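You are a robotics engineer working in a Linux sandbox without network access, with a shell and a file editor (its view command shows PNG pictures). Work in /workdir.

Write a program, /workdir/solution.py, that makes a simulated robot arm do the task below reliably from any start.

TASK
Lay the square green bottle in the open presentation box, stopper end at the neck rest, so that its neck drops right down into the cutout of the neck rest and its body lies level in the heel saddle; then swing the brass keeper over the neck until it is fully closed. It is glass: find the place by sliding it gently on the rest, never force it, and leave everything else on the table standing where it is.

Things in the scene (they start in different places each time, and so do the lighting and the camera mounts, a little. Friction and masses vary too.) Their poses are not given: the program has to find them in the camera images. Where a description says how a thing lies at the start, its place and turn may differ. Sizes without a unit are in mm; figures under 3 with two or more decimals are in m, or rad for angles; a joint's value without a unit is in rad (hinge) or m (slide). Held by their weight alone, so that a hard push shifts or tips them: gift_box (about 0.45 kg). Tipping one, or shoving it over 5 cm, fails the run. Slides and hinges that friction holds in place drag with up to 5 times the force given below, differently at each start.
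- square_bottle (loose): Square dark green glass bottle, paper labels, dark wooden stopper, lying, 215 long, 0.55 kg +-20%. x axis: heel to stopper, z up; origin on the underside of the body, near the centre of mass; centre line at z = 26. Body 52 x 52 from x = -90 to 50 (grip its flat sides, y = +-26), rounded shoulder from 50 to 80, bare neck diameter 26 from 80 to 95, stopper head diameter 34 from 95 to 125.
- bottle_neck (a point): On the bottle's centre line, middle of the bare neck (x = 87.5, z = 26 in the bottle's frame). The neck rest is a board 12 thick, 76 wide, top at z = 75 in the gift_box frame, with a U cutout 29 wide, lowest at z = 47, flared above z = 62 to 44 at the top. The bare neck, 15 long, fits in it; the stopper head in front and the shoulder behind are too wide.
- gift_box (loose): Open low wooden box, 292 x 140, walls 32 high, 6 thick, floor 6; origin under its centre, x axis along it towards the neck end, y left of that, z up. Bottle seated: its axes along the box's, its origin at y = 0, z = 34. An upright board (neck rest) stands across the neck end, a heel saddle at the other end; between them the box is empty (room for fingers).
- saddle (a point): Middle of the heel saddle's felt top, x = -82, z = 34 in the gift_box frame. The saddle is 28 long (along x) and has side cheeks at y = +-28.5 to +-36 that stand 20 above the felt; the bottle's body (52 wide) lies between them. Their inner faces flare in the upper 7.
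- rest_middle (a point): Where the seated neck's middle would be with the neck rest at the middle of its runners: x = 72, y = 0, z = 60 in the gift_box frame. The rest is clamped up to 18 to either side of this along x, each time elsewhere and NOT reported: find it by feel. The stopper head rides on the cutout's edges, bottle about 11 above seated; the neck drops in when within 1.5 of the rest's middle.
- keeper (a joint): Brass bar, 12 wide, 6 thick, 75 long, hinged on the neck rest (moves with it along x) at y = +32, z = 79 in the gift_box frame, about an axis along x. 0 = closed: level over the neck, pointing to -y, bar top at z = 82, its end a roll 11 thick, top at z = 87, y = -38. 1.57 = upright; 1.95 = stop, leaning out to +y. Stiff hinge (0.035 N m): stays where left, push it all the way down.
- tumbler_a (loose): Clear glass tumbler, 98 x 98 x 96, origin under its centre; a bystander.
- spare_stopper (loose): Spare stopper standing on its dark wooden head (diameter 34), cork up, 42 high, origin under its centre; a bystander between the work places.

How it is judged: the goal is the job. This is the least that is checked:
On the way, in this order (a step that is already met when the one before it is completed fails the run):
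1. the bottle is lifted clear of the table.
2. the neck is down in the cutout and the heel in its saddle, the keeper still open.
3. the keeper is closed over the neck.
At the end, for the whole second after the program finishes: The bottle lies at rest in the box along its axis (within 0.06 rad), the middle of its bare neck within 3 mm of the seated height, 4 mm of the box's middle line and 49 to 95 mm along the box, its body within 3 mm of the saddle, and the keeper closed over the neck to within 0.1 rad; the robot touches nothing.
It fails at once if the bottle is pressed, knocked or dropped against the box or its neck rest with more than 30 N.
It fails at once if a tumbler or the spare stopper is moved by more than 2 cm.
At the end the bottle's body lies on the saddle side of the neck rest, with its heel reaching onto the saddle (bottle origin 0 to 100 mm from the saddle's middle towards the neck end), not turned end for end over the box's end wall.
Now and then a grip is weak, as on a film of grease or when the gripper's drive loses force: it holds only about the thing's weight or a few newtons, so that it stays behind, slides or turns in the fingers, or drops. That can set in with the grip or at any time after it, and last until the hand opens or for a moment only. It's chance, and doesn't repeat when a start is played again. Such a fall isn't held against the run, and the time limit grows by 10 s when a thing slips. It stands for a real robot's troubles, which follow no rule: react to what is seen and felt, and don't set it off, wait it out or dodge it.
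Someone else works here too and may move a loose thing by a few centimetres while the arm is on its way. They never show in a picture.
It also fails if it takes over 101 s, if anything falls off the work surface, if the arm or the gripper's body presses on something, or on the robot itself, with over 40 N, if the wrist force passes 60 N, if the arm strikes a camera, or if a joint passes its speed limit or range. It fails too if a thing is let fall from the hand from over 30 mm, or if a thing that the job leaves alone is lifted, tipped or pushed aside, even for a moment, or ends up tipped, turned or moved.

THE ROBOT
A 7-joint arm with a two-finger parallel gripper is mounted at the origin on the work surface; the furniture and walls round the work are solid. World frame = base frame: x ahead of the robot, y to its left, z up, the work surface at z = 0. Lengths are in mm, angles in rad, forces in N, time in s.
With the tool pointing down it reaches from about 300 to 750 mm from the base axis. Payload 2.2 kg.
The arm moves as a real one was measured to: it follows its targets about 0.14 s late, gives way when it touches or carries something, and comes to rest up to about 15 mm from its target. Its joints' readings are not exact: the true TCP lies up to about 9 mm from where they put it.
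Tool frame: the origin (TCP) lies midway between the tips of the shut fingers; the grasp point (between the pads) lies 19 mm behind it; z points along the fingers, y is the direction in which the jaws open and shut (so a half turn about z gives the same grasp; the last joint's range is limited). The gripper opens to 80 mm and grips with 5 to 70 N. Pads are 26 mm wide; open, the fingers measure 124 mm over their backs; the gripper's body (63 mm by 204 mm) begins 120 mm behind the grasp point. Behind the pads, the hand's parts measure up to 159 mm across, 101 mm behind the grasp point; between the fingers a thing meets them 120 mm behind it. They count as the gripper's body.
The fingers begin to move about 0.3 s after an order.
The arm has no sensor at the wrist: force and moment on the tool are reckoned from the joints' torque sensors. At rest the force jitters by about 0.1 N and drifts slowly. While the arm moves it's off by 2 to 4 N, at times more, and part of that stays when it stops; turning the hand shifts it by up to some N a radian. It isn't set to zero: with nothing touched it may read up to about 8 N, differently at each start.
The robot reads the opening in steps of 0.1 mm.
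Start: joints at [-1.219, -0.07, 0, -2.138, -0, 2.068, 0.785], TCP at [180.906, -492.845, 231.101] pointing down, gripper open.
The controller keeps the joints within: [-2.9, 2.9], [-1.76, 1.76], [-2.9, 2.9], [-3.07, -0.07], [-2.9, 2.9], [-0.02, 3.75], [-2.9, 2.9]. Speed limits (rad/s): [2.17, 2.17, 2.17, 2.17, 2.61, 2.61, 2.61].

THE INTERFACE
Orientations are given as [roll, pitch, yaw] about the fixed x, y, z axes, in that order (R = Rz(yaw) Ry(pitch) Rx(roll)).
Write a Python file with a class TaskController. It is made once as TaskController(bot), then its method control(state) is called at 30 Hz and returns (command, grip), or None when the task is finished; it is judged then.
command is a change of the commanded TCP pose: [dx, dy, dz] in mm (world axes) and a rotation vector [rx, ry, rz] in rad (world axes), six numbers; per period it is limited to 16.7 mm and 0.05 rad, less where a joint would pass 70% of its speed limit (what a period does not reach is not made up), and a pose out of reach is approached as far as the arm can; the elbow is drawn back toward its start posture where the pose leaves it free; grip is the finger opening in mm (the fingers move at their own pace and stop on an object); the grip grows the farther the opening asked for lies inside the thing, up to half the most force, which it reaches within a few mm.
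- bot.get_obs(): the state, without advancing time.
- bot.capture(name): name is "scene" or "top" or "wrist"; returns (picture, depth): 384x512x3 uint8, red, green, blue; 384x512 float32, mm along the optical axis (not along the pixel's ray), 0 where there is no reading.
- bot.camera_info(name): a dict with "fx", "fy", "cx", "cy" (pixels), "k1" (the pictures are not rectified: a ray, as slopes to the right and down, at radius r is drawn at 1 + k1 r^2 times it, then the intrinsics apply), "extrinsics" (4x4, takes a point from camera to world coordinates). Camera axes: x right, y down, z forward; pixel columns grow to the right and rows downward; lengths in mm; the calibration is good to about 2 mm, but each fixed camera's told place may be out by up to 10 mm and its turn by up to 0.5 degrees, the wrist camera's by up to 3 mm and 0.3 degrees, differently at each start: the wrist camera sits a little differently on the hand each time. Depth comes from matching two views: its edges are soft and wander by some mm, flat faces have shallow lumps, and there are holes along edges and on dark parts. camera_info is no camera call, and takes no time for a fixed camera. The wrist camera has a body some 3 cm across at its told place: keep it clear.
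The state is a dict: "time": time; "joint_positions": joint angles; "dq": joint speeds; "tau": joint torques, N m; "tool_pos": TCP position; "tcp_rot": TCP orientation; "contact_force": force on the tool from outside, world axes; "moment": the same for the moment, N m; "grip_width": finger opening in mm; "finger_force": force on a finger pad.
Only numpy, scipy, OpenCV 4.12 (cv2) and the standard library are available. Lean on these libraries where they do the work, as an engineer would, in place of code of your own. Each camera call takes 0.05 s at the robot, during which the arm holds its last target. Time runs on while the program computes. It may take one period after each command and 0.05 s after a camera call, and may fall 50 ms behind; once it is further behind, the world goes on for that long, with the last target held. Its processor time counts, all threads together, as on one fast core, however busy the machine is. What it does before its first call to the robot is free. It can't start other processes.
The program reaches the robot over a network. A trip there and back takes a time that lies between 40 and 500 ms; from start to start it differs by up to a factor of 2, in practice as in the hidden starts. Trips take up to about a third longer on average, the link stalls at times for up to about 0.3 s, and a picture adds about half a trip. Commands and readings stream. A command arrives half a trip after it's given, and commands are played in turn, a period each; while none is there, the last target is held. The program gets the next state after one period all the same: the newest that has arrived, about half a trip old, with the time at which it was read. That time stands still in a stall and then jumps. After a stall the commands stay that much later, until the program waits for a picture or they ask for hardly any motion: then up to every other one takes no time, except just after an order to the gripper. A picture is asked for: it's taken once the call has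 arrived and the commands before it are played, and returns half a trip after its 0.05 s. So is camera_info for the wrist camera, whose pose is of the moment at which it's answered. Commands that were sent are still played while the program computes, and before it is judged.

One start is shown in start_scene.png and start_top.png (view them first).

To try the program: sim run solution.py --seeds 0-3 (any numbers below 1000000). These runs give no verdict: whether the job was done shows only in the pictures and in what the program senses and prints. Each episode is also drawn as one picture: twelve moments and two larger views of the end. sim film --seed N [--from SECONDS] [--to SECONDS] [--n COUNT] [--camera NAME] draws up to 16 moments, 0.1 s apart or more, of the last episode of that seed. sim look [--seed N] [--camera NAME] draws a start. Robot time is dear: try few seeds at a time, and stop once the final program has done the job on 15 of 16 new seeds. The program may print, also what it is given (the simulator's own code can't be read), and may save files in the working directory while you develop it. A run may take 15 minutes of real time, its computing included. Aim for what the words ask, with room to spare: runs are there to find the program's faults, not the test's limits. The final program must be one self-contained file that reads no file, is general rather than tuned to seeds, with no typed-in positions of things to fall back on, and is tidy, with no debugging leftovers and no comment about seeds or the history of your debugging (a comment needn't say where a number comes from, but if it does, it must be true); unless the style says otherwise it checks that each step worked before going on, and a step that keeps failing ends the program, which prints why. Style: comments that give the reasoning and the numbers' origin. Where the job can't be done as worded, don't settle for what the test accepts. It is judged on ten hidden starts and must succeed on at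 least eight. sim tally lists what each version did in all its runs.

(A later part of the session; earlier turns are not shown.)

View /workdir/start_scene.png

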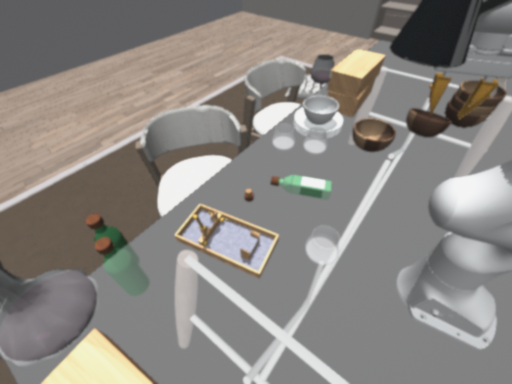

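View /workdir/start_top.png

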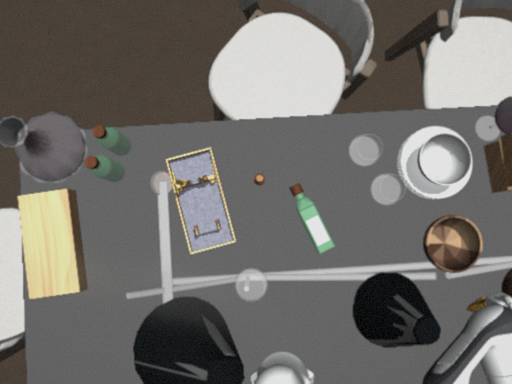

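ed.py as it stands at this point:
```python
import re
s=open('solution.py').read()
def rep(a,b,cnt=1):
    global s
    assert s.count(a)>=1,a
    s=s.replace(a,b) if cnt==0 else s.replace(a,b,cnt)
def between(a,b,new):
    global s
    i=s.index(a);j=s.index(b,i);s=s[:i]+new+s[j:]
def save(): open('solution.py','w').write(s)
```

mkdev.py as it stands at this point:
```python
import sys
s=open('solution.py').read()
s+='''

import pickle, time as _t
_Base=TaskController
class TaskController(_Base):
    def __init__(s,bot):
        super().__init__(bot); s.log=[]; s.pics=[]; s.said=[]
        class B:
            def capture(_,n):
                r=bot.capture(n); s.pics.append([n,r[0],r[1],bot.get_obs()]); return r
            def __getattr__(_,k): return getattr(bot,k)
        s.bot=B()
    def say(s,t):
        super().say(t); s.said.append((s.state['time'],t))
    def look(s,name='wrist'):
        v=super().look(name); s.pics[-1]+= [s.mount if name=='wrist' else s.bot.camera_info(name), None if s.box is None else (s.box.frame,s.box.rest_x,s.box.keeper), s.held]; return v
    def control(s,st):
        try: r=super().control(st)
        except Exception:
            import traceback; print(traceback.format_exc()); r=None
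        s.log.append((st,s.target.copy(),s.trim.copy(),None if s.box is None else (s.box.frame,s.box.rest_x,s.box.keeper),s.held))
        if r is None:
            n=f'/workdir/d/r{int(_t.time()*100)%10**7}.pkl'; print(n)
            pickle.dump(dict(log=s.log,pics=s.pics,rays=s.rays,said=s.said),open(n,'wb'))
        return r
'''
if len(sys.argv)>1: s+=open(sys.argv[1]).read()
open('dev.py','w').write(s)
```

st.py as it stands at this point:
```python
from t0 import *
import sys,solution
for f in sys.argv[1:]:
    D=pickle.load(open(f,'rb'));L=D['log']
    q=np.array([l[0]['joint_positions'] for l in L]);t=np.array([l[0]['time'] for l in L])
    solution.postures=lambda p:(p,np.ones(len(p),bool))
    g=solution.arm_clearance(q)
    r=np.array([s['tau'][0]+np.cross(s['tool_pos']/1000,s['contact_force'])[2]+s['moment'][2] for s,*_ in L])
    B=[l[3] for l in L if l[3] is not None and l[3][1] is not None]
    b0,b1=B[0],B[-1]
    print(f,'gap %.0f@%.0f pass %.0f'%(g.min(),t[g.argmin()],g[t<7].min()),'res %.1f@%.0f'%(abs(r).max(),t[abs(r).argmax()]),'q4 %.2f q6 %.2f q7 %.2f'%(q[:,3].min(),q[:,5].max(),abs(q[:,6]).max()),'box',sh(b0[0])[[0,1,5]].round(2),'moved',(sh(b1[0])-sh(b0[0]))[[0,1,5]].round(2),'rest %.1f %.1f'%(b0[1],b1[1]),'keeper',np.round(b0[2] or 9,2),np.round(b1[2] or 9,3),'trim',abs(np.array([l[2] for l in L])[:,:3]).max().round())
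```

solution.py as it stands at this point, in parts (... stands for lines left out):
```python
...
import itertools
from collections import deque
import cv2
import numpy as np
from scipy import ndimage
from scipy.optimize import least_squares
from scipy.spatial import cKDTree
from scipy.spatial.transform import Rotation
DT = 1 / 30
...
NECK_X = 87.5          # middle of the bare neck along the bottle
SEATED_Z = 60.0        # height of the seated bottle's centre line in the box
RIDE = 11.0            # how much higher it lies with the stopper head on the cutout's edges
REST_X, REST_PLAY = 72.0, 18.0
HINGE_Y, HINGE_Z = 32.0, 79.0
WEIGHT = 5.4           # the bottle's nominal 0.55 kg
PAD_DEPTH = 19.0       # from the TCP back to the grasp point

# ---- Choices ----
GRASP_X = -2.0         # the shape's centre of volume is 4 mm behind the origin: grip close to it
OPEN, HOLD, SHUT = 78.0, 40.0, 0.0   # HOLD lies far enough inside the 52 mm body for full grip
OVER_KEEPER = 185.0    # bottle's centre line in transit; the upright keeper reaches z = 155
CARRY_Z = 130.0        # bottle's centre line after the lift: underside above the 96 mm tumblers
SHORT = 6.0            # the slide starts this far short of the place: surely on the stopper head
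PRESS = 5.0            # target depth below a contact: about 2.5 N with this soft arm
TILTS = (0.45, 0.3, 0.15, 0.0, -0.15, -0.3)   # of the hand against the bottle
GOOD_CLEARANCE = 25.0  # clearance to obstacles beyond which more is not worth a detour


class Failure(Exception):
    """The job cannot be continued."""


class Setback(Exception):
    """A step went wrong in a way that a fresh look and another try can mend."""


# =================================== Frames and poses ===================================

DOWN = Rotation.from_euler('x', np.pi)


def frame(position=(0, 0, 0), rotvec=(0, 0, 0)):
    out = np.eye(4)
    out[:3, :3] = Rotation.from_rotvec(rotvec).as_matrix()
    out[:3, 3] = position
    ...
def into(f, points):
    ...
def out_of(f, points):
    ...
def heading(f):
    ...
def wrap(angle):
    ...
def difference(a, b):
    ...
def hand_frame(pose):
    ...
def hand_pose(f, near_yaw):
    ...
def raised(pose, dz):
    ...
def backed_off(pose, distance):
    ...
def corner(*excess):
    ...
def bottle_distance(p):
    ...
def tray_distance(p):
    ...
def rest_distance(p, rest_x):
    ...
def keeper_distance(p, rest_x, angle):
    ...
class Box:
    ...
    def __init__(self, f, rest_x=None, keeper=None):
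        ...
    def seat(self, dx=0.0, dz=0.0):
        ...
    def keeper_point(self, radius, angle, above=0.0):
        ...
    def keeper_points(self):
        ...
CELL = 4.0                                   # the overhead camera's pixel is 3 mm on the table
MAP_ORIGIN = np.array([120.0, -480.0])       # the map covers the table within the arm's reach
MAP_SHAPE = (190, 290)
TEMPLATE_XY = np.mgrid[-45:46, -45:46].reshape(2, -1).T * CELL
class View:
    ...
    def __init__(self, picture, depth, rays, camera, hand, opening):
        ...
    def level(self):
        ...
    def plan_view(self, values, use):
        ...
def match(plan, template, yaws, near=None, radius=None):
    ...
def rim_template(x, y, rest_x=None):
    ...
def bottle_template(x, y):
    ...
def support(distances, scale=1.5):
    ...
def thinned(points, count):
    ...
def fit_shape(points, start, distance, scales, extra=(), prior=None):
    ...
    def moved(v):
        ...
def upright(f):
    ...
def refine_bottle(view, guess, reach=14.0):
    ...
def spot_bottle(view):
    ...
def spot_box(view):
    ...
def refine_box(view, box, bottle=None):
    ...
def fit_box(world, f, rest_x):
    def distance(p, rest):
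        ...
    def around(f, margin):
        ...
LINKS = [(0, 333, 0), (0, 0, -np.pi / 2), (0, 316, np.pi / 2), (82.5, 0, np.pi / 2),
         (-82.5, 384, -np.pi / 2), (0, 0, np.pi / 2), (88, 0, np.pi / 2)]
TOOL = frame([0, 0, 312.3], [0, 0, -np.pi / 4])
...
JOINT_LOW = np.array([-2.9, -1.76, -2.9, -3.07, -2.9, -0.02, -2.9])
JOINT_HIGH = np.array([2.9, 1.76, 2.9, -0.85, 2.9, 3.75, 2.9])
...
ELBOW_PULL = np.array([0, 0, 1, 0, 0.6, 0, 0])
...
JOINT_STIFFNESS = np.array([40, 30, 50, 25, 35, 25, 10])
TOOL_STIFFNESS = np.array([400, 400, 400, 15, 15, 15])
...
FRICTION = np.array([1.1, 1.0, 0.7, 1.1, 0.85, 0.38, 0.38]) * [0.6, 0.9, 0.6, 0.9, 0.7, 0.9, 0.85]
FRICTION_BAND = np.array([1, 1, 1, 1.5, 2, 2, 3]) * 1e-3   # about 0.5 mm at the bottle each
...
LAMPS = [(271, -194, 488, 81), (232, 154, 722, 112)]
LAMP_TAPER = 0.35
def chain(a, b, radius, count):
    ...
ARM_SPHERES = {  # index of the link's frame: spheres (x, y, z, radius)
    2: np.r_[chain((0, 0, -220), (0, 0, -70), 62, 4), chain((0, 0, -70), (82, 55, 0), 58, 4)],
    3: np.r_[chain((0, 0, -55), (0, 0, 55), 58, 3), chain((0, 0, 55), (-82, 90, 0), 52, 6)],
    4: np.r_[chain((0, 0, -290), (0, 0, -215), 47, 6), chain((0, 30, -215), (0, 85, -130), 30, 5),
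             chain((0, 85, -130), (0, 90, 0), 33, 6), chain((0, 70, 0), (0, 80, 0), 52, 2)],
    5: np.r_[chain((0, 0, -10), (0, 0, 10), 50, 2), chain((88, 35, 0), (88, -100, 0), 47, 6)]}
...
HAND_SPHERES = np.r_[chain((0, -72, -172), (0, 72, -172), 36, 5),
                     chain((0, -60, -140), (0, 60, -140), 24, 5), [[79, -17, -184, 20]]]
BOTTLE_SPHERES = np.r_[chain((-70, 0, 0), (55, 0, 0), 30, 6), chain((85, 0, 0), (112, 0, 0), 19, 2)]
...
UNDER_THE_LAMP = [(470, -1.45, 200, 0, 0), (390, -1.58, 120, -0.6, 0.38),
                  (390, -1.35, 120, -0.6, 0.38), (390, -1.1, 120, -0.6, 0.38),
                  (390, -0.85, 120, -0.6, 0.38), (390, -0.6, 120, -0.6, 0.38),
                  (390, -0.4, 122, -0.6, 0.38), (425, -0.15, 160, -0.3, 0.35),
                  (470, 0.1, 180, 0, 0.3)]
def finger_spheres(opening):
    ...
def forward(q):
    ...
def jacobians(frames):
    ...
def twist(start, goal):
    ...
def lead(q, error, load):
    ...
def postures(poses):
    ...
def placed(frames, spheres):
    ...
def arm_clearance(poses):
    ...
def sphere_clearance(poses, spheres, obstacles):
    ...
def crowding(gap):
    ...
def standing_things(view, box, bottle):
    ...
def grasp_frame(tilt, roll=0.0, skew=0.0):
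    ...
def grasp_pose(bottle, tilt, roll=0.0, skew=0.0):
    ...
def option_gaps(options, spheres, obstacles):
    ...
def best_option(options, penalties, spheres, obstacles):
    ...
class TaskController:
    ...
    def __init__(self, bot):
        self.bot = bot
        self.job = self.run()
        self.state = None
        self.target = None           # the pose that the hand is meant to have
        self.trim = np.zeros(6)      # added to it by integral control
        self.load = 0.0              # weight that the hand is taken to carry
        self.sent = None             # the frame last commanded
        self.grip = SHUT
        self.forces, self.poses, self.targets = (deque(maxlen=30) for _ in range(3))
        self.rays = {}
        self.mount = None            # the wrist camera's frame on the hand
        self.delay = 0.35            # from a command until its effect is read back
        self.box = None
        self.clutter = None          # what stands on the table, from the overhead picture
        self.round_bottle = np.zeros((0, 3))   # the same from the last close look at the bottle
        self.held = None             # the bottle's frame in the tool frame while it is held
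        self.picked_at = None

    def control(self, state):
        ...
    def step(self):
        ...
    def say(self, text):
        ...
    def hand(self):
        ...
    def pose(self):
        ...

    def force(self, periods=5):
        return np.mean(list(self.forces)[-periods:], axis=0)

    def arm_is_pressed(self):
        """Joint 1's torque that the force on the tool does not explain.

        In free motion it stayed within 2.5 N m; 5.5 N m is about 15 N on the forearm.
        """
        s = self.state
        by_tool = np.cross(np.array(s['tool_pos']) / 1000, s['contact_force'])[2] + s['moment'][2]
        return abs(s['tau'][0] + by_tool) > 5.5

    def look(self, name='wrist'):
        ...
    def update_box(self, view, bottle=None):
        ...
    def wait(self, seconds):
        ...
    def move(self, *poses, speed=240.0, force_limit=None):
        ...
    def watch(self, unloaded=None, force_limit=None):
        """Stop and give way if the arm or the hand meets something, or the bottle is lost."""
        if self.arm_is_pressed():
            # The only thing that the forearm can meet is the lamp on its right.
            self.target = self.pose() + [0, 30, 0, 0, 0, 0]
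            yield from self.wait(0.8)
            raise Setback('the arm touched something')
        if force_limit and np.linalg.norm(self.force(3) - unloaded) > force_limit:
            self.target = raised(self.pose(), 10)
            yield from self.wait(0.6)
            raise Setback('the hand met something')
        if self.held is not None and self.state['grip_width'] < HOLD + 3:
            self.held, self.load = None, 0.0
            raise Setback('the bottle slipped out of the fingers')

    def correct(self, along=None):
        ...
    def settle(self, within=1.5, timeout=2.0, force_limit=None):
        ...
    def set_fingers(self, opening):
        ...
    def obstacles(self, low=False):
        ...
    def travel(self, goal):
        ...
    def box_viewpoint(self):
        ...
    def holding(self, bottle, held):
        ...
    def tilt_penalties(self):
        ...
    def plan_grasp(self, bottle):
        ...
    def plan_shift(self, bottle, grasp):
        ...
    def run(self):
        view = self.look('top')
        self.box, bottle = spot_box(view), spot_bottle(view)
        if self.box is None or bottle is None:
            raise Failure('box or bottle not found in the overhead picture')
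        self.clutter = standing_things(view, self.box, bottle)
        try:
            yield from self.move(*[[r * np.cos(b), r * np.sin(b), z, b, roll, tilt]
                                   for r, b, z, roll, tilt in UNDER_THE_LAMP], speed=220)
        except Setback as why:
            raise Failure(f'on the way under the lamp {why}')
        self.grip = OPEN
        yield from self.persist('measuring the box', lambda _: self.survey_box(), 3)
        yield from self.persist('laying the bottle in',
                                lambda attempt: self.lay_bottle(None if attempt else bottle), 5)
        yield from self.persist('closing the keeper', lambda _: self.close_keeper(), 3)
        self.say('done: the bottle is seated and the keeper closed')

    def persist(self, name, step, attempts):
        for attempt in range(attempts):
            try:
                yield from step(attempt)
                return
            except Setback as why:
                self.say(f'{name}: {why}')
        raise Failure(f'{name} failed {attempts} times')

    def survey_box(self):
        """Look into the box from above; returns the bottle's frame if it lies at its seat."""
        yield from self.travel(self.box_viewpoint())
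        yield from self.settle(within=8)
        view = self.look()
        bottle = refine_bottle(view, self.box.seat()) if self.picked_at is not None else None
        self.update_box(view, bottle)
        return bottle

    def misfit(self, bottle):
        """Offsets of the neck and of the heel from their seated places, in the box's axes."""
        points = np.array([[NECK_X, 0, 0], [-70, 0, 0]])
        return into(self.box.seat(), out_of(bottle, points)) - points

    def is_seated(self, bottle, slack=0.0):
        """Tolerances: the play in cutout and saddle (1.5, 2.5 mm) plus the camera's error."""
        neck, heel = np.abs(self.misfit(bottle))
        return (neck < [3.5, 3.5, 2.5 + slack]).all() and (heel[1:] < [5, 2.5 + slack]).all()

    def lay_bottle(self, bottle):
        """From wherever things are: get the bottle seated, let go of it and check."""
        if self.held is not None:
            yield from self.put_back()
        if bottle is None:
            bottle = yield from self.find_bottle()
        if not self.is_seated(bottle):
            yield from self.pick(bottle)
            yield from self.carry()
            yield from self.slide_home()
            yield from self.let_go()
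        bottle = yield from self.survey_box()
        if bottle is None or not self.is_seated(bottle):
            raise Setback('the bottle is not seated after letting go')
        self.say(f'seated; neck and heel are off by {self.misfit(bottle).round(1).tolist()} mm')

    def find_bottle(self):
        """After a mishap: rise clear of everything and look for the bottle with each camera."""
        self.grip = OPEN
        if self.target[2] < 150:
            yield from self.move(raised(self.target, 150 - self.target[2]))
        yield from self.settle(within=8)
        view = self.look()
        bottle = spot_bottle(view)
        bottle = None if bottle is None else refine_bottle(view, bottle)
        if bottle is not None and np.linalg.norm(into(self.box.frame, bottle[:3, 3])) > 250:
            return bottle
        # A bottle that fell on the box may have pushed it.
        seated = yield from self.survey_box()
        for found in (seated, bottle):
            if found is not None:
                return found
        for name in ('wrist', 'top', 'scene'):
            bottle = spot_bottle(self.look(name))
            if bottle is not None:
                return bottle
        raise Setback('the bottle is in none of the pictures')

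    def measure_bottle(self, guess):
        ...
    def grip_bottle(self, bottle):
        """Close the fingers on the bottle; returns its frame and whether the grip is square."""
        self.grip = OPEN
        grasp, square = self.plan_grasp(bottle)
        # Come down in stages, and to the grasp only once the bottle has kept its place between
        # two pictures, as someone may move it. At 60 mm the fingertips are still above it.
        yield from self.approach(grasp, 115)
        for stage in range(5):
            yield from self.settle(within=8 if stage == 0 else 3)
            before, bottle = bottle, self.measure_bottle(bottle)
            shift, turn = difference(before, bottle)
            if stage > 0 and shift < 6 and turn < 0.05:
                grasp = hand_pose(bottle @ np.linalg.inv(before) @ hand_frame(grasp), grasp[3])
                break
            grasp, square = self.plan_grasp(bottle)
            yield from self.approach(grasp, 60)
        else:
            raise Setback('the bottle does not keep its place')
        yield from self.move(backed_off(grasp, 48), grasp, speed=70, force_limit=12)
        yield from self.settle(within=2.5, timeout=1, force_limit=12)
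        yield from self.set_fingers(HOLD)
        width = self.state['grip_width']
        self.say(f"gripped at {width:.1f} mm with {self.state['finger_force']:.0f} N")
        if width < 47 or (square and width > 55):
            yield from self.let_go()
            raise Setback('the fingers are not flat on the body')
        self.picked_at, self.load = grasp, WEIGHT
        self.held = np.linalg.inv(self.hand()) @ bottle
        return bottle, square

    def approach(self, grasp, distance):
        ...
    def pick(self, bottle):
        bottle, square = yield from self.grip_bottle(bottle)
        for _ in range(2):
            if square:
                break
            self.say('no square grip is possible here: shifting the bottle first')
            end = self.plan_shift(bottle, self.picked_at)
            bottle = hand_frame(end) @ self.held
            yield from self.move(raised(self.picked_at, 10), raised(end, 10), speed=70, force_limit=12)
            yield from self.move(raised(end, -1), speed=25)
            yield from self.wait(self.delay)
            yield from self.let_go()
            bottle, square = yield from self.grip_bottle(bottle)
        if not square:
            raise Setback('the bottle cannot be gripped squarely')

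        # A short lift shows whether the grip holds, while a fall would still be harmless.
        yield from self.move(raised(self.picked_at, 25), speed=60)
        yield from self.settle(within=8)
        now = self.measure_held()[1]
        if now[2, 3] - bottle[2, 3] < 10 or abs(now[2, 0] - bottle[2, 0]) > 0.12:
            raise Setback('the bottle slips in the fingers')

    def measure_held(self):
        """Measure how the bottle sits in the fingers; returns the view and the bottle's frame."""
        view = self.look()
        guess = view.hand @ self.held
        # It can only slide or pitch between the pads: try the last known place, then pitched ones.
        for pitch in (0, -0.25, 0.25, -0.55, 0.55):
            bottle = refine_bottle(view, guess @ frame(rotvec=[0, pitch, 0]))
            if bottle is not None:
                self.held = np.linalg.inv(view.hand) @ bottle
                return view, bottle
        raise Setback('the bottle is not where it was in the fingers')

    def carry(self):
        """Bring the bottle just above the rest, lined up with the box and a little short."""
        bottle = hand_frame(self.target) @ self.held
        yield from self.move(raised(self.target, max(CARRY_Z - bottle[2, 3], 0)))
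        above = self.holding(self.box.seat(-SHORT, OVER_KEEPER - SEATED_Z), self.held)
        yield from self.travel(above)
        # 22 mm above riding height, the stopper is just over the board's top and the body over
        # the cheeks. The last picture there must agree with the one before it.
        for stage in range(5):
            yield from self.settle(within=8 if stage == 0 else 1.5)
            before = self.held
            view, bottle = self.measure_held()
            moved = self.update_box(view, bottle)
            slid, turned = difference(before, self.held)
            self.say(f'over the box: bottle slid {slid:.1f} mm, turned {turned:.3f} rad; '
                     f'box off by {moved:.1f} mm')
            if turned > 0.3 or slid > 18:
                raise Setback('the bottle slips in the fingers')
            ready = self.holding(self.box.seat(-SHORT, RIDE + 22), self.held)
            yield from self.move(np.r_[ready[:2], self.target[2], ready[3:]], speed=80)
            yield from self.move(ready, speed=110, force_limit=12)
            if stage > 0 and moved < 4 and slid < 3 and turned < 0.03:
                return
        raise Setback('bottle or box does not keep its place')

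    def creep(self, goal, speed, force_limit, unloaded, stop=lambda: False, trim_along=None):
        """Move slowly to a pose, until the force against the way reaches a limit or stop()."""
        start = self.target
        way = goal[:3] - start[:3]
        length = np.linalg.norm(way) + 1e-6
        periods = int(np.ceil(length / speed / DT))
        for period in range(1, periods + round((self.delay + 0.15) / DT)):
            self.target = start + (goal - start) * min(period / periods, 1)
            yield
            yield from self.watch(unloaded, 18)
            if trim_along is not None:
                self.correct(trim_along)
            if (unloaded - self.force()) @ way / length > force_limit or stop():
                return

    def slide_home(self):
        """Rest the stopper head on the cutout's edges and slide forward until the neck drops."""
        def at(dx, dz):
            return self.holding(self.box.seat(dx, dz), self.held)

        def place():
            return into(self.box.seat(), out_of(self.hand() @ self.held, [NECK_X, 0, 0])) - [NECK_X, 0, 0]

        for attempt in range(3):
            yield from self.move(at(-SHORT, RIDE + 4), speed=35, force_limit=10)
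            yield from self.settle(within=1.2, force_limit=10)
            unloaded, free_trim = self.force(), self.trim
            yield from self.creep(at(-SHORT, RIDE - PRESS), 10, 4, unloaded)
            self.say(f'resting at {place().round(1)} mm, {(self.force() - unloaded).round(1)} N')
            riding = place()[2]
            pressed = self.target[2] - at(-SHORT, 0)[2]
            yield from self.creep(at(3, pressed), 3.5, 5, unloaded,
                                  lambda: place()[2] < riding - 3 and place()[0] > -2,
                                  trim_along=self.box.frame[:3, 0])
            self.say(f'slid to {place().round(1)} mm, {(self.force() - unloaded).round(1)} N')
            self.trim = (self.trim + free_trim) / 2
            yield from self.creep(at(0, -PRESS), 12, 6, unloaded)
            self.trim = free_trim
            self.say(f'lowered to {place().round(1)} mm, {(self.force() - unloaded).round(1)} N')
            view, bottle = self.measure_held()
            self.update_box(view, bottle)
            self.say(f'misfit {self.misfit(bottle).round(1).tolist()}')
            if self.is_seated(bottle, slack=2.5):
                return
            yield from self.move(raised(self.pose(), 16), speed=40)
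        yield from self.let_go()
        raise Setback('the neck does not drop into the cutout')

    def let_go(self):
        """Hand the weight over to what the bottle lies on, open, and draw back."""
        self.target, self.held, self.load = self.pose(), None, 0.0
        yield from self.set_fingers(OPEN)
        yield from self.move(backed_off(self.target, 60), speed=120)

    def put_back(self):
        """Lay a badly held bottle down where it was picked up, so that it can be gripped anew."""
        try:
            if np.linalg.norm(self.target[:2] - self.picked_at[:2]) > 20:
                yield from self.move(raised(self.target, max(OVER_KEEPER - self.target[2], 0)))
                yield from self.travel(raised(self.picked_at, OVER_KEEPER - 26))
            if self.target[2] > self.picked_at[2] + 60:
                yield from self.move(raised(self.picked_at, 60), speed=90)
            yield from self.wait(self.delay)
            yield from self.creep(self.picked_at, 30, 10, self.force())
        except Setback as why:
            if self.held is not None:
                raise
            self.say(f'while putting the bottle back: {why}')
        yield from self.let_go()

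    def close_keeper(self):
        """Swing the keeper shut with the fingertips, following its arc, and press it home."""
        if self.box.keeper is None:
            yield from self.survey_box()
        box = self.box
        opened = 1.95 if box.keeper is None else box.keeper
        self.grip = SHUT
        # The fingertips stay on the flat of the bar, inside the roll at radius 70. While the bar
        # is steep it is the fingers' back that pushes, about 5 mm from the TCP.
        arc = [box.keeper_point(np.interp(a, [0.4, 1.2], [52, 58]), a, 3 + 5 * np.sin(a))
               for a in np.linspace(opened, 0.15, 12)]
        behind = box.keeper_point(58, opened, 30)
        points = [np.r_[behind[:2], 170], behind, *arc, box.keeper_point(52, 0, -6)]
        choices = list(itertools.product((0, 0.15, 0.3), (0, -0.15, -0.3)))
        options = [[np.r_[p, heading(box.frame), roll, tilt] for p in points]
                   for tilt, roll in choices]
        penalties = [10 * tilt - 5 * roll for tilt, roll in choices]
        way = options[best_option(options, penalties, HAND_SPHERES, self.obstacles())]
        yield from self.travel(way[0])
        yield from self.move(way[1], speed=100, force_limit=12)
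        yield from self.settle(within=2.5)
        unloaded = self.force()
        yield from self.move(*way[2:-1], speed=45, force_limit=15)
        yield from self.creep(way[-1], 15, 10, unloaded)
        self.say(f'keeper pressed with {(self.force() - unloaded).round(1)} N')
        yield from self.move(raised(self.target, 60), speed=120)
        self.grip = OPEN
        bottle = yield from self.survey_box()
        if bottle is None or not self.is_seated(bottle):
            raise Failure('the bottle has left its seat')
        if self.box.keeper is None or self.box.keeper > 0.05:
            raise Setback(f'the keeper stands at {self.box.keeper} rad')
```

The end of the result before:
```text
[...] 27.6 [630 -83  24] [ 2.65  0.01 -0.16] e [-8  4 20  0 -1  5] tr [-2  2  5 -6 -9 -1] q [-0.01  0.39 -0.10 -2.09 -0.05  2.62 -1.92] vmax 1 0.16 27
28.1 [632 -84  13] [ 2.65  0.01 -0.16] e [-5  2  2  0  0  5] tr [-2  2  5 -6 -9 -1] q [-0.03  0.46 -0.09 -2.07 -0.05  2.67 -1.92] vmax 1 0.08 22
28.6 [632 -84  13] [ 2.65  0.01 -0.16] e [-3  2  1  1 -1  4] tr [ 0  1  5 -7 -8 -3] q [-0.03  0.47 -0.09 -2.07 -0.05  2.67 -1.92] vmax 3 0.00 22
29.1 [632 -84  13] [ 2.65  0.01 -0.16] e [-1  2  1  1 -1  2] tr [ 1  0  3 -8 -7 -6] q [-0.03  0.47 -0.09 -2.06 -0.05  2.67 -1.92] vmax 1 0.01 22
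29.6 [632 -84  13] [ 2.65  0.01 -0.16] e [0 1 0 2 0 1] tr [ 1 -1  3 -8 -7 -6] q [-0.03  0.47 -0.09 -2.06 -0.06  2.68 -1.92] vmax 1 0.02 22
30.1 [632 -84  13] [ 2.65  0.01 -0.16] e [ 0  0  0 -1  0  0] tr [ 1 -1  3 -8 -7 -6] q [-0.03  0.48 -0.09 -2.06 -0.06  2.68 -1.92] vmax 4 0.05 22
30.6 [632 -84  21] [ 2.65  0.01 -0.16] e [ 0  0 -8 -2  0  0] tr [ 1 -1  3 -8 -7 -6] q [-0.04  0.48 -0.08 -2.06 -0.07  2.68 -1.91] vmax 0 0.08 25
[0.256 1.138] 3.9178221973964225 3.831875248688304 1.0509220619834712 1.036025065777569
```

```bash
cd /workdir; cat > e4.py <<'E'
from ed import *
between("SHORT = 6.0","TILTS =",'''# Along the box, the neck's play in the cutout was felt from 3.7 mm short of the camera's
# estimate of the place to 0.3 mm past it.
HOME = -1.7            # the middle of that play
START = -8.0           # where the slide starts: well on the stopper head
PRESS = 5.0            # target depth below a contact: about 2.5 N with this soft arm
''')
rep('''    """A step went wrong in a way that a fresh look and another try can mend."""
''','''    """A step went wrong in a way that a fresh look and another try can mend."""


class Slip(Setback):
    """The bottle has moved in the fingers: the grip is not to be trusted."""
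''')
rep("In free motion it stayed within 2.5 N m; 5.5 N m is about 15 N on the forearm.","Friction and inertia leave up to 4 N m of it; 5.5 N m is about 15 N on the forearm.")
rep("raise Setback('the bottle slipped out","raise Slip('the bottle slipped out")
rep("raise Setback('the bottle slips in","raise Slip('the bottle slips in",0)
rep("raise Setback('the bottle is not where","raise Slip('the bottle is not where")
between("        yield from self.persist('measuring","    def survey_box",'''        yield from self.persist('measuring the box', lambda _: self.survey_box(), 3)
        yield from self.persist('laying the bottle in',
                                lambda setback: self.lay_bottle(setback, bottle), 6)
        yield from self.persist('closing the keeper', self.close_keeper, 3)
        self.say('done: the bottle is seated and the keeper closed')

    def persist(self, name, step, attempts):
        """Run step(setback) until it works; it is told what stopped the try before, if any."""
        setback = None
        for _ in range(attempts):
            try:
                yield from step(setback)
                return
            except Setback as why:
                setback = why
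                self.say(f'{name}: {why}')
        raise Failure(f'{name} failed {attempts} times')

    def rise(self, height):
        if self.target[2] < height:
            yield from self.move(raised(self.target, height - self.target[2]))

''')
between("    def lay_bottle(","        bottle = yield from self.survey_box()\n        if bottle is None or not self.is_seated(bottle):\n            raise Setback",'''    def lay_bottle(self, setback, bottle):
        """From wherever things are: get the bottle seated, let go of it and check."""
        if self.held is not None and isinstance(setback, Slip):
            yield from self.put_back()
        if self.held is None:
            if setback:
                bottle = yield from self.find_bottle()
            if not self.is_seated(bottle):
                yield from self.pick(bottle)
        if self.held is not None:
            yield from self.carry(direct=self.over_seat())
            yield from self.slide_home()
            yield from self.let_go()
''')
rep('''        if self.target[2] < 150:
            yield from self.move(raised(self.target, 150 - self.target[2]))
''','''        yield from self.rise(150)
''')
rep('''    def is_seated(''','''    def over_seat(self):
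        """Whether the held bottle is already lined up with its seat, beside the keeper."""
        return (np.abs(self.misfit(self.hand() @ self.held)) < [25, 8, 60]).all()

    def is_seated(''')
between("    def carry(self","    def creep(",'''    def carry(self, direct):
        """Bring the bottle just above the rest, lined up with the box and a little short."""
        if not direct:
            yield from self.rise(self.target[2] + CARRY_Z - (hand_frame(self.target) @ self.held)[2, 3])
            yield from self.travel(self.holding(self.box.seat(START, OVER_KEEPER - SEATED_Z), self.held))
        # 22 mm above riding height, the stopper is just over the board's top and the body over
        # the cheeks. The last picture there must agree with the one before it.
        for stage in range(5):
            yield from self.settle(within=8 if stage == 0 else 3)
            view, bottle = self.measure_held()
            moved = self.update_box(view, bottle)
            ready = self.holding(self.box.seat(START, RIDE + 22), self.held)
            if stage > 0 and moved < 5:
                return
            if moved > 12:
                self.say(f'the box has been moved by {moved:.0f} mm')
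            yield from self.move(np.r_[ready[:2], self.target[2], ready[3:]], speed=80, force_limit=12)
            yield from self.move(ready, speed=110, force_limit=12)
        raise Setback('the box does not keep its place')

''')
between("    def measure_held(","    def carry(",'''    def measure_held(self, may_slide=10.0, may_turn=0.2):
        """Measure how the bottle sits in the fingers; returns the view and the bottle's frame.

        A small shift since it was gripped is simply allowed for; a large one is a Slip.
        """
        view = self.look()
        guess = view.hand @ self.held
        # It can only slide or pitch between the pads: try the last known place, then pitched ones.
        for pitch in (0, -0.25, 0.25, -0.55, 0.55):
            bottle = refine_bottle(view, guess @ frame(rotvec=[0, pitch, 0]))
            if bottle is not None:
                break
        else:
            raise Slip('the bottle is not where it was in the fingers')
        self.held = np.linalg.inv(view.hand) @ bottle
        slid, turned = difference(self.held_at_first, self.held)
        if slid > may_slide or turned > may_turn:
            raise Slip(f'the bottle has slid {slid:.0f} mm and turned {turned:.2f} rad in the fingers')
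        return view, bottle

''')
rep("        self.held = np.linalg.inv(self.hand()) @ bottle\n","        self.held = self.held_at_first = np.linalg.inv(self.hand()) @ bottle\n")
rep("        self.picked_at = None\n","        self.held_at_first = None    # the same just after gripping\n        self.picked_at = None        # the hand's pose then\n")
between("        now = self.measure_held()[1]","    def measure_held",'''        self.measure_held(may_slide=7, may_turn=0.1)
        if self.state['finger_force'] < WEAK_GRIP:
            raise Slip('the grip is weak')
        self.held_at_first = self.held

''')
rep("OVER_KEEPER = 185.0","WEAK_GRIP = 18.0       # half the 35 N that a sound grip reads\nOVER_KEEPER = 185.0")
between("    def slide_home(","    def let_go",'''    def slide_home(self):
        """Rest the stopper head on the cutout's edges and slide forward until the neck drops."""
        def at(dx, dz):
            return self.holding(self.box.seat(dx, dz), self.held)

        def neck():
            return self.misfit(self.hand() @ self.held)[0]

        for _ in range(2):
            yield from self.move(at(START, RIDE + 4), speed=35, force_limit=10)
            yield from self.settle(within=1.5, force_limit=10)
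            unloaded, free_trim = self.force(), self.trim
            yield from self.creep(at(START, RIDE - PRESS), 10, 4, unloaded)
            riding, pressed = neck()[2], self.target[2] - at(START, 0)[2]
            self.say(f'resting at {neck().round(1)} mm, {(self.force() - unloaded).round(1)} N')
            # The drop is felt as the hand sinking. If the neck hangs on its way down, the slide
            # ends against the bottle's shoulder, with the neck over the cutout all the same.
            yield from self.creep(at(HOME + 4, pressed), 4, 5, unloaded,
                                  lambda: neck()[2] < riding - 3 and neck()[0] > HOME - 2.5,
                                  trim_along=self.box.frame[:3, 0])
            self.say(f'slid to {neck().round(1)} mm, {(self.force() - unloaded).round(1)} N')
            self.trim = free_trim
            yield from self.creep(at(HOME, -PRESS), 12, 6, unloaded)
            self.say(f'lowered to {neck().round(1)} mm, {(self.force() - unloaded).round(1)} N')
            # The box bears the bottle now, so a shift in the fingers is no reason to lift it out.
            view, bottle = self.measure_held(np.inf, np.inf)
            self.update_box(view, bottle)
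            self.say(f'misfit {self.misfit(bottle).round(1).tolist()}')
            if self.is_seated(bottle, slack=2.5):
                return
            slid, turned = difference(self.held_at_first, self.held)
            if slid > 5 or turned > 0.12:
                break
            yield from self.move(raised(self.pose(), 16), speed=40)
        else:
            yield from self.move(raised(self.target, -16), speed=25)
            yield from self.wait(self.delay)
        yield from self.let_go()
        raise Setback('the neck has not dropped into the cutout')

''')
rep('''                yield from self.move(raised(self.target, max(OVER_KEEPER - self.target[2], 0)))
''','''                yield from self.rise(OVER_KEEPER - 15)
''')
rep('''    def close_keeper(self):''','''    def close_keeper(self, setback):''')
rep('''        if self.box.keeper is None:
            yield from self.survey_box()
''','''        if setback:
            self.grip = OPEN
            yield from self.rise(170)
            yield from self.survey_box()
''')
rep("box.keeper_point(52, 0, -6)]","box.keeper_point(52, 0, -11)]")
rep("yield from self.creep(way[-1], 15, 10, unloaded)","yield from self.creep(way[-1], 18, 8, unloaded)")
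save()
E
python3 e4.py; python3 mkdev.py; time sim run dev.py --seeds 30-41 > o.txt; cut -c1-220 o.txt | grep -v drawn; python3 st.py $(grep -o 'd/r.*pkl' o.txt)
```

```text
seed 30: ran (50.23 s, 1.78 s of it while the program computed)
  peaks (forces smoothed over 0.04 s; joint_speed as a share of its limit): {'wrist_N': 8.18, 'joint_speed': 0.45}
  printed:
    [ 18.1 s] gripped at 51.5 mm with 7 N
    [ 31.0 s] resting at [-6.2  1.  10.7] mm, [ 1.  -1.1 -0. ] N
    [ 32.8 s] slid to [-2.   0.8  7.7] mm, [-0.  -1.1  0.5] N
    [ 34.2 s] lowered to [0.8 1.2 1.5] mm, [ 1.  -0.2  0.1] N
    [ 34.4 s] misfit [[0.1, -0.3, 2.3], [0.1, -0.0, 0.6]]
    [ 39.1 s] seated; neck and heel are off by [[0.3, 0.5, -0.3], [0.3, 0.9, -0.1]] mm
    [ 45.9 s] keeper pressed with [-3.6  1.1  7.3] N
    [ 48.7 s] done: the bottle is seated and the keeper closed
    /workdir/d/r2427343.pkl
seed 31: ran (49.11 s, 1.75 s of it while the program computed)
  peaks (forces smoothed over 0.04 s; joint_speed as a share of its limit): {'wrist_N': 8.81, 'joint_speed': 0.5}; upsets: ['square_bottle was moved 18 mm at 4.6 s']
  printed:
    [ 17.0 s] gripped at 50.4 mm with 35 N
    [ 28.4 s] resting at [-6.7  1.3  8.6] mm, [0.4 0.3 0.8] N
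    [ 31.5 s] slid to [-0.2 -0.7  6.4] mm, [-2.4  0.9  0.7] N
    [ 33.0 s] lowered to [-0.8 -0.1  0.8] mm, [-4.2 -2.   6. ] N
    [ 33.3 s] misfit [[1.1, -1.4, 0.6], [1.1, -0.8, 0.6]]
    [ 36.8 s] seated; neck and heel are off by [[0.8, -1.3, 0.1], [0.8, -0.4, 0.4]] mm
    [ 45.0 s] keeper pressed with [-2.3  1.5  8.3] N
    [ 47.5 s] done: the bottle is seated and the keeper closed
    /workdir/d/r2427338.pkl
seed 32: ran (57.52 s, 2.16 s of it while the program computed)
  peaks (forces smoothed over 0.04 s; joint_speed as a share of its limit): {'wrist_N': 8.38, 'joint_speed': 0.52}
  printed:
    [ 16.7 s] gripped at 55.6 mm with 33 N
    [ 16.7 s] no square grip is possible here: shifting the bottle first
    [ 27.2 s] gripped at 50.3 mm with 35 N
    [ 37.8 s] resting at [-5.9 -0.1  9.1] mm, [ 1.7 -0.5 -0.6] N
    [ 40.7 s] slid to [-0.3 -3.7  7.3] mm, [-0.6  0.3 -0.3] N
    [ 42.3 s] lowered to [-1.7 -1.3  0.2] mm, [-0.8 -1.3 -0.8] N
    [ 42.7 s] misfit [[-0.2, -0.8, -0.2], [-0.2, -1.1, 0.5]]
    [ 46.1 s] seated; neck and heel are off by [[0.1, -0.9, -0.1], [0.1, 0.4, 0.3]] mm
    [ 53.5 s] keeper pressed with [-3.5 -0.6  7.9] N
    [ 55.9 s] done: the bottle is seated and the keeper closed
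    /workdir/d/r2427121.pkl
seed 33: ran (51.78 s, 1.71 s of it while the program computed)
  peaks (forces smoothed over 0.04 s; joint_speed as a share of its limit): {'wrist_N': 8.79, 'joint_speed': 0.52}; upsets: ['square_bottle was moved 18 mm at 4.7 s']
  printed:
    [ 19.0 s] gripped at 50.3 mm with 35 N
    [ 33.8 s] resting at [-10.2  -0.6   7.4] mm, [-1.   0.3  3.3] N
    [ 35.4 s] slid to [ 0.  -0.6  4. ] mm, [-1.  -0.8  2.5] N
    [ 36.5 s] lowered to [-3.4 -0.  -0.6] mm, [-2.1 -1.8  6.2] N
    [ 36.9 s] misfit [[-2.3, 0.6, -0.0], [-2.3, 0.9, 0.7]]
    [ 40.1 s] seated; neck and heel are off by [[-3.2, 0.8, 0.3], [-3.2, 2.0, 0.5]] mm
    [ 47.7 s] keeper pressed with [-3.4  2.1  8. ] N
    [ 50.2 s] giving up: the bottle has left its seat
    /workdir/d/r2426045.pkl
seed 34: ran (47.36 s, 1.81 s of it while the program computed)
  peaks (forces smoothed over 0.04 s; joint_speed as a share of its limit): {'wrist_N': 8.38, 'joint_speed': 0.52}
  printed:
    [ 16.3 s] gripped at 50.4 mm with 35 N
    [ 27.2 s] resting at [-8.7  0.4  8.8] mm, [-0.9  0.3 -1.6] N
    [ 30.3 s] slid to [0.1 1.  7. ] mm, [-2.3  1.2 -1.7] N
    [ 31.8 s] lowered to [-0.8 -0.1  1.2] mm, [ 0.6 -0.4  1.1] N
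    [ 32.1 s] misfit [[0.5, -0.5, 0.4], [0.5, -0.4, 0.8]]
    [ 35.6 s] seated; neck and heel are off by [[-0.3, -0.1, -0.0], [-0.3, 0.2, 0.6]] mm
    [ 43.0 s] keeper pressed with [-3.   1.6  5.2] N
    [ 45.8 s] done: the bottle is seated and the keeper closed
    /workdir/d/r2432649.pkl
seed 35: ran (45.57 s, 1.76 s of it while the program computed)
  peaks (forces smoothed over 0.04 s; joint_speed as a share of its limit): {'wrist_N': 10.57, 'joint_speed': 0.52}; upsets: ['square_bottle was moved 22 mm at 3.8 s']
  printed:
    [ 14.4 s] gripped at 50.3 mm with 35 N
    [ 25.5 s] resting at [-6.5  0.3  8.7] mm, [-0.4  0.9  1.8] N
    [ 28.5 s] slid to [0.3 0.  6.7] mm, [-1.3 -1.8 -0.9] N
    [ 30.0 s] lowered to [-0.3  0.1  0.8] mm, [-0.4 -0.4  3. ] N
    [ 30.2 s] misfit [[0.2, -0.3, 1.0], [0.2, 0.1, 0.4]]
    [ 33.4 s] seated; neck and heel are off by [[0.6, -0.8, -0.4], [0.6, 0.7, 0.2]] mm
    [ 41.5 s] keeper pressed with [-2.3 -0.6  8.4] N
    [ 44.0 s] done: the bottle is seated and the keeper closed
    /workdir/d/r2433439.pkl
seed 36: ran (59.3 s, 2.57 s of it while the program computed)
  peaks (forces smoothed over 0.04 s; joint_speed as a share of its limit): {'wrist_N': 6.84, 'joint_speed': 0.45}
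  printed:
    [ 16.8 s] gripped at 50.3 mm with 35 N
    [ 18.2 s] laying the bottle in: the bottle is not where it was in the fingers
    [ 28.4 s] gripped at 50.3 mm with 35 N
    [ 39.5 s] resting at [-8.5  0.7  8.4] mm, [0.3 0.6 2.5] N
    [ 41.8 s] slid to [ 0.3 -0.4  5. ] mm, [ 0.1  0.2 -1.6] N
    [ 43.1 s] lowered to [-0.7 -0.   0.3] mm, [ 1.8 -0.8  5.7] N
    [ 43.5 s] misfit [[-0.8, -0.3, -0.2], [-0.8, 0.2, 0.4]]
    [ 47.3 s] seated; neck and heel are off by [[-0.4, -0.4, -0.2], [-0.4, 0.9, 0.7]] mm
    [ 55.2 s] keeper pressed with [-1.  -0.1  8.2] N
    [ 57.7 s] done: the bottle is seated and the keeper closed
    /workdir/d/r2435283.pkl
seed 37: ran (78.72 s, 3.17 s of it while the program computed)
  peaks (forces smoothed over 0.04 s; joint_speed as a share of its limit): {'wrist_N': 7.61, 'joint_speed': 0.52}
  printed:
    [ 14.8 s] gripped at 50.3 mm with 35 N
    [ 25.2 s] resting at [-7.   0.2  9.1] mm, [-0.6  3.3  1.4] N
    [ 28.2 s] slid to [-0.1 -1.4  6.2] mm, [-1.7  0.3 -0.6] N
    [ 29.7 s] lowered to [-1.  -0.7  0.5] mm, [0.1 1.  4.4] N
    [ 29.9 s] misfit [[11.2, -1.2, 0.5], [11.2, -1.1, 0.3]]
    [ 34.4 s] resting at [-9.3 -0.4  9.5] mm, [-0.2 -1.7  2.3] N
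    [ 37.4 s] slid to [2.5 0.  8.8] mm, [-1.9 -2.4  3. ] N
    [ 38.9 s] lowered to [2.  0.2 6.1] mm, [-1.8 -3.8  5.4] N
    [ 39.0 s] misfit [[-9.8, 0.1, 9.5], [-9.6, 0.3, 1.3]]
    [ 43.5 s] laying the bottle in: the neck has not dropped into the cutout
    [ 52.0 s] gripped at 50.3 mm with 35 N
    [ 58.9 s] resting at [-8.1  0.4  9. ] mm, [-1.  -0.7  2.1] N
    [ 61.9 s] slid to [ 1.2 -0.7  7.7] mm, [-2.9 -0.7  2.5] N
    [ 63.3 s] lowered to [0.6 0.2 1.6] mm, [-2.1 -0.7  4. ] N
    [ 63.6 s] misfit [[0.6, -0.3, 1.4], [0.6, -1.1, 0.3]]
    [ 67.0 s] seated; neck and heel are off by [[0.1, -0.4, 0.0], [0.2, 0.8, 0.5]] mm
    [ 74.7 s] keeper pressed with [1.9 1.9 8.1] N
    [ 77.1 s] done: the bottle is seated and the keeper closed
    /workdir/d/r2437792.pkl
seed 38: ran (48.24 s, 1.95 s of it while the program computed)
  peaks (forces smoothed over 0.04 s; joint_speed as a share of its limit): {'wrist_N': 9.92, 'joint_speed': 0.49}; upsets: ['square_bottle was moved 34 mm at 8.6 s']
  printed:
    [ 17.6 s] gripped at 50.3 mm with 35 N
    [ 27.9 s] resting at [-8.2  1.2  9. ] mm, [-1.3  0.8  0.8] N
    [ 31.0 s] slid to [0.3 2.  8.2] mm, [-3.1  0.7  0.3] N
    [ 32.4 s] lowered to [-0.2  1.1  1.2] mm, [-2.6  0.4  6.6] N
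    [ 32.7 s] misfit [[1.0, -0.3, 0.7], [1.0, 0.3, 0.7]]
    [ 36.0 s] seated; neck and heel are off by [[-0.1, -0.1, -0.0], [-0.1, 0.9, 0.5]] mm
    [ 44.1 s] keeper pressed with [-1.8  1.4  8.2] N
    [ 46.7 s] done: the bottle is seated and the keeper closed
    /workdir/d/r2439687.pkl
seed 39: ran (46.38 s, 1.74 s of it while the program computed)
  peaks (forces smoothed over 0.04 s; joint_speed as a share of its limit): {'wrist_N': 7.24, 'joint_speed': 0.49}
  printed:
    [ 16.1 s] gripped at 50.3 mm with 35 N
    [ 27.2 s] resting at [-7.8 -0.3  9.2] mm, [-2.  -0.4  1.5] N
    [ 29.7 s] slid to [0.1 0.4 6.2] mm, [-1.3 -1.6  0.4] N
    [ 31.1 s] lowered to [-1.8  0.4 -0.1] mm, [-0.7 -1.1  3.9] N
    [ 31.3 s] misfit [[-1.9, 0.9, -0.1], [-1.9, 0.8, 0.3]]
    [ 35.0 s] seated; neck and heel are off by [[-1.9, 0.9, -0.1], [-1.9, 1.1, 0.2]] mm
    [ 42.5 s] keeper pressed with [-1. -1.  7.] N
    [ 44.8 s] done: the bottle is seated and the keeper closed
    /workdir/d/r2438472.pkl
seed 40: ran (71.85 s, 2.58 s of it while the program computed)
  peaks (forces smoothed over 0.04 s; joint_speed as a share of its limit): {'wrist_N': 9.09, 'joint_speed': 0.48}
  printed:
    [ 19.0 s] gripped at 58.7 mm with 32 N
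    [ 19.0 s] no square grip is possible here: shifting the bottle first
    [ 29.9 s] gripped at 67.2 mm with 0 N
    [ 32.1 s] laying the bottle in: the fingers are not flat on the body
    [ 39.9 s] gripped at 50.3 mm with 35 N
    [ 53.5 s] resting at [-8.3  0.3  8.7] mm, [-0.3  2.7  1.6] N
    [ 55.1 s] slid to [-1.9  0.6  5.5] mm, [ 1.1  0.4 -0.4] N
    [ 56.5 s] lowered to [-2.8  0.7 -0.1] mm, [-0.4  0.6  4.9] N
    [ 56.7 s] misfit [[-3.0, 0.6, -0.2], [-3.0, 0.8, 0.3]]
    [ 60.5 s] seated; neck and heel are off by [[-2.6, 0.5, -0.1], [-2.6, 1.4, 0.4]] mm
    [ 67.7 s] keeper pressed with [-1.8  0.8  8. ] N
    [ 70.2 s] done: the bottle is seated and the keeper closed
    /workdir/d/r2442720.pkl
seed 41: ran (59.91 s, 2.57 s of it while the program computed)
  peaks (forces smoothed over 0.04 s; joint_speed as a share of its limit): {'wrist_N': 8.38, 'joint_speed': 0.48}; upsets: ['square_bottle was moved 15 mm at 5.7 s']
  printed:
    [ 16.3 s] gripped at 50.3 mm with 35 N
    [ 17.7 s] laying the bottle in: the bottle is not where it was in the fingers
    [ 29.4 s] gripped at 50.3 mm with 35 N
    [ 41.6 s] resting at [-7.  -0.7  8.8] mm, [-1.2 -1.1  1.4] N
    [ 43.2 s] slid to [-1.3 -0.2  5.8] mm, [ 0.1 -0.5  0.4] N
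    [ 44.4 s] lowered to [-0.7 -0.2 -0.6] mm, [-1.1 -0.8  6. ] N
    [ 44.6 s] misfit [[-0.1, 0.3, -0.3], [-0.1, -0.8, 0.2]]
    [ 47.9 s] seated; neck and heel are off by [[0.6, 0.7, -0.1], [0.6, 1.5, 0.2]] mm
    [ 56.0 s] keeper pressed with [ 0.4 -2.6  4.9] N
    [ 58.4 s] done: the bottle is seated and the keeper closed
    /workdir/d/r2445234.pkl
12 run
d/r2427343.pkl gap -1@30 pass 22 res 3.6@30 q4 -2.92 q6 2.73 q7 1.81 box [ 492.27 -172.65    0.05] moved [0.3  0.59 0.  ] rest 74.6 74.5 keeper 1.7 -0.01 trim 6.0
d/r2427338.pkl gap 12@38 pass 17 res 2.9@1 q4 -2.92 q6 2.95 q7 2.00 box [457.41 262.4   -0.02] moved [ 0.29 -0.68 -0.  ] rest 64.1 64.1 keeper 1.8 0.005 trim 6.0
d/r2427121.pkl gap 8@15 pass 17 res 3.1@55 q4 -2.92 q6 3.00 q7 1.96 box [515.15 296.97  -0.1 ] moved [-2.6  -0.76  0.  ] rest 69.8 69.5 keeper 1.72 -0.01 trim 7.0
d/r2426045.pkl gap 14@41 pass 18 res 2.9@1 q4 -2.92 q6 2.93 q7 2.79 box [515.77 168.76  -0.13] moved [-0.19 -1.54 -0.  ] rest 72.4 72.4 keeper 1.7 0.005 trim 10.0
d/r2432649.pkl gap 27@2 pass 27 res 2.9@1 q4 -2.92 q6 3.00 q7 1.81 box [577.42 -32.22   0.08] moved [-1.41 -0.53 -0.  ] rest 88.7 88.6 keeper 1.89 0.005 trim 10.0
d/r2433439.pkl gap 14@14 pass 20 res 2.9@1 q4 -2.92 q6 2.92 q7 1.81 box [588.05 154.26   0.22] moved [-1.11  0.51  0.  ] rest 86.2 85.7 keeper 1.86 -0.01 trim 5.0
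d/r2435283.pkl gap 14@23 pass 27 res 3.2@57 q4 -2.92 q6 2.67 q7 1.81 box [ 577.94 -135.18   -0.05] moved [70.72 -6.38 -0.  ] rest 58.8 -12.7 keeper 1.72 0.005 trim 6.0
d/r2437792.pkl gap 13@14 pass 18 res 2.9@1 q4 -2.92 q6 3.02 q7 1.81 box [550.69 216.43   0.1 ] moved [-0.94  0.63 -0.  ] rest 57.4 57.2 keeper 1.88 0.005 trim 7.0
d/r2439687.pkl gap 27@2 pass 27 res 2.8@1 q4 -2.92 q6 3.06 q7 1.81 box [555.26 -60.06   0.07] moved [-0.45 -0.96 -0.  ] rest 70.7 70.8 keeper 1.65 0.005 trim 8.0
d/r2438472.pkl gap 13@16 pass 18 res 3.0@12 q4 -2.92 q6 2.67 q7 1.81 box [481.12 204.88  -0.09] moved [ 0.85 -1.45 -0.  ] rest 77.8 77.6 keeper 1.85 0.005 trim 5.0
d/r2442720.pkl gap 7@19 pass 17 res 4.3@46 q4 -2.92 q6 2.74 q7 2.76 box [513.86 280.53  -0.22] moved [-1.37 -0.33 -0.  ] rest 80.1 79.4 keeper 1.64 -0.01 trim 7.0
d/r2445234.pkl gap 21@58 pass 25 res 2.9@1 q4 -2.92 q6 2.68 q7 2.50 box [ 520.09 -102.82    0.16] moved [-2.49 -0.53 -0.  ] rest 75.6 75.5 keeper 1.85 -0.01 trim 8.0

real	4m29.427s
user	0m0.019s
sys	0m0.008s
```

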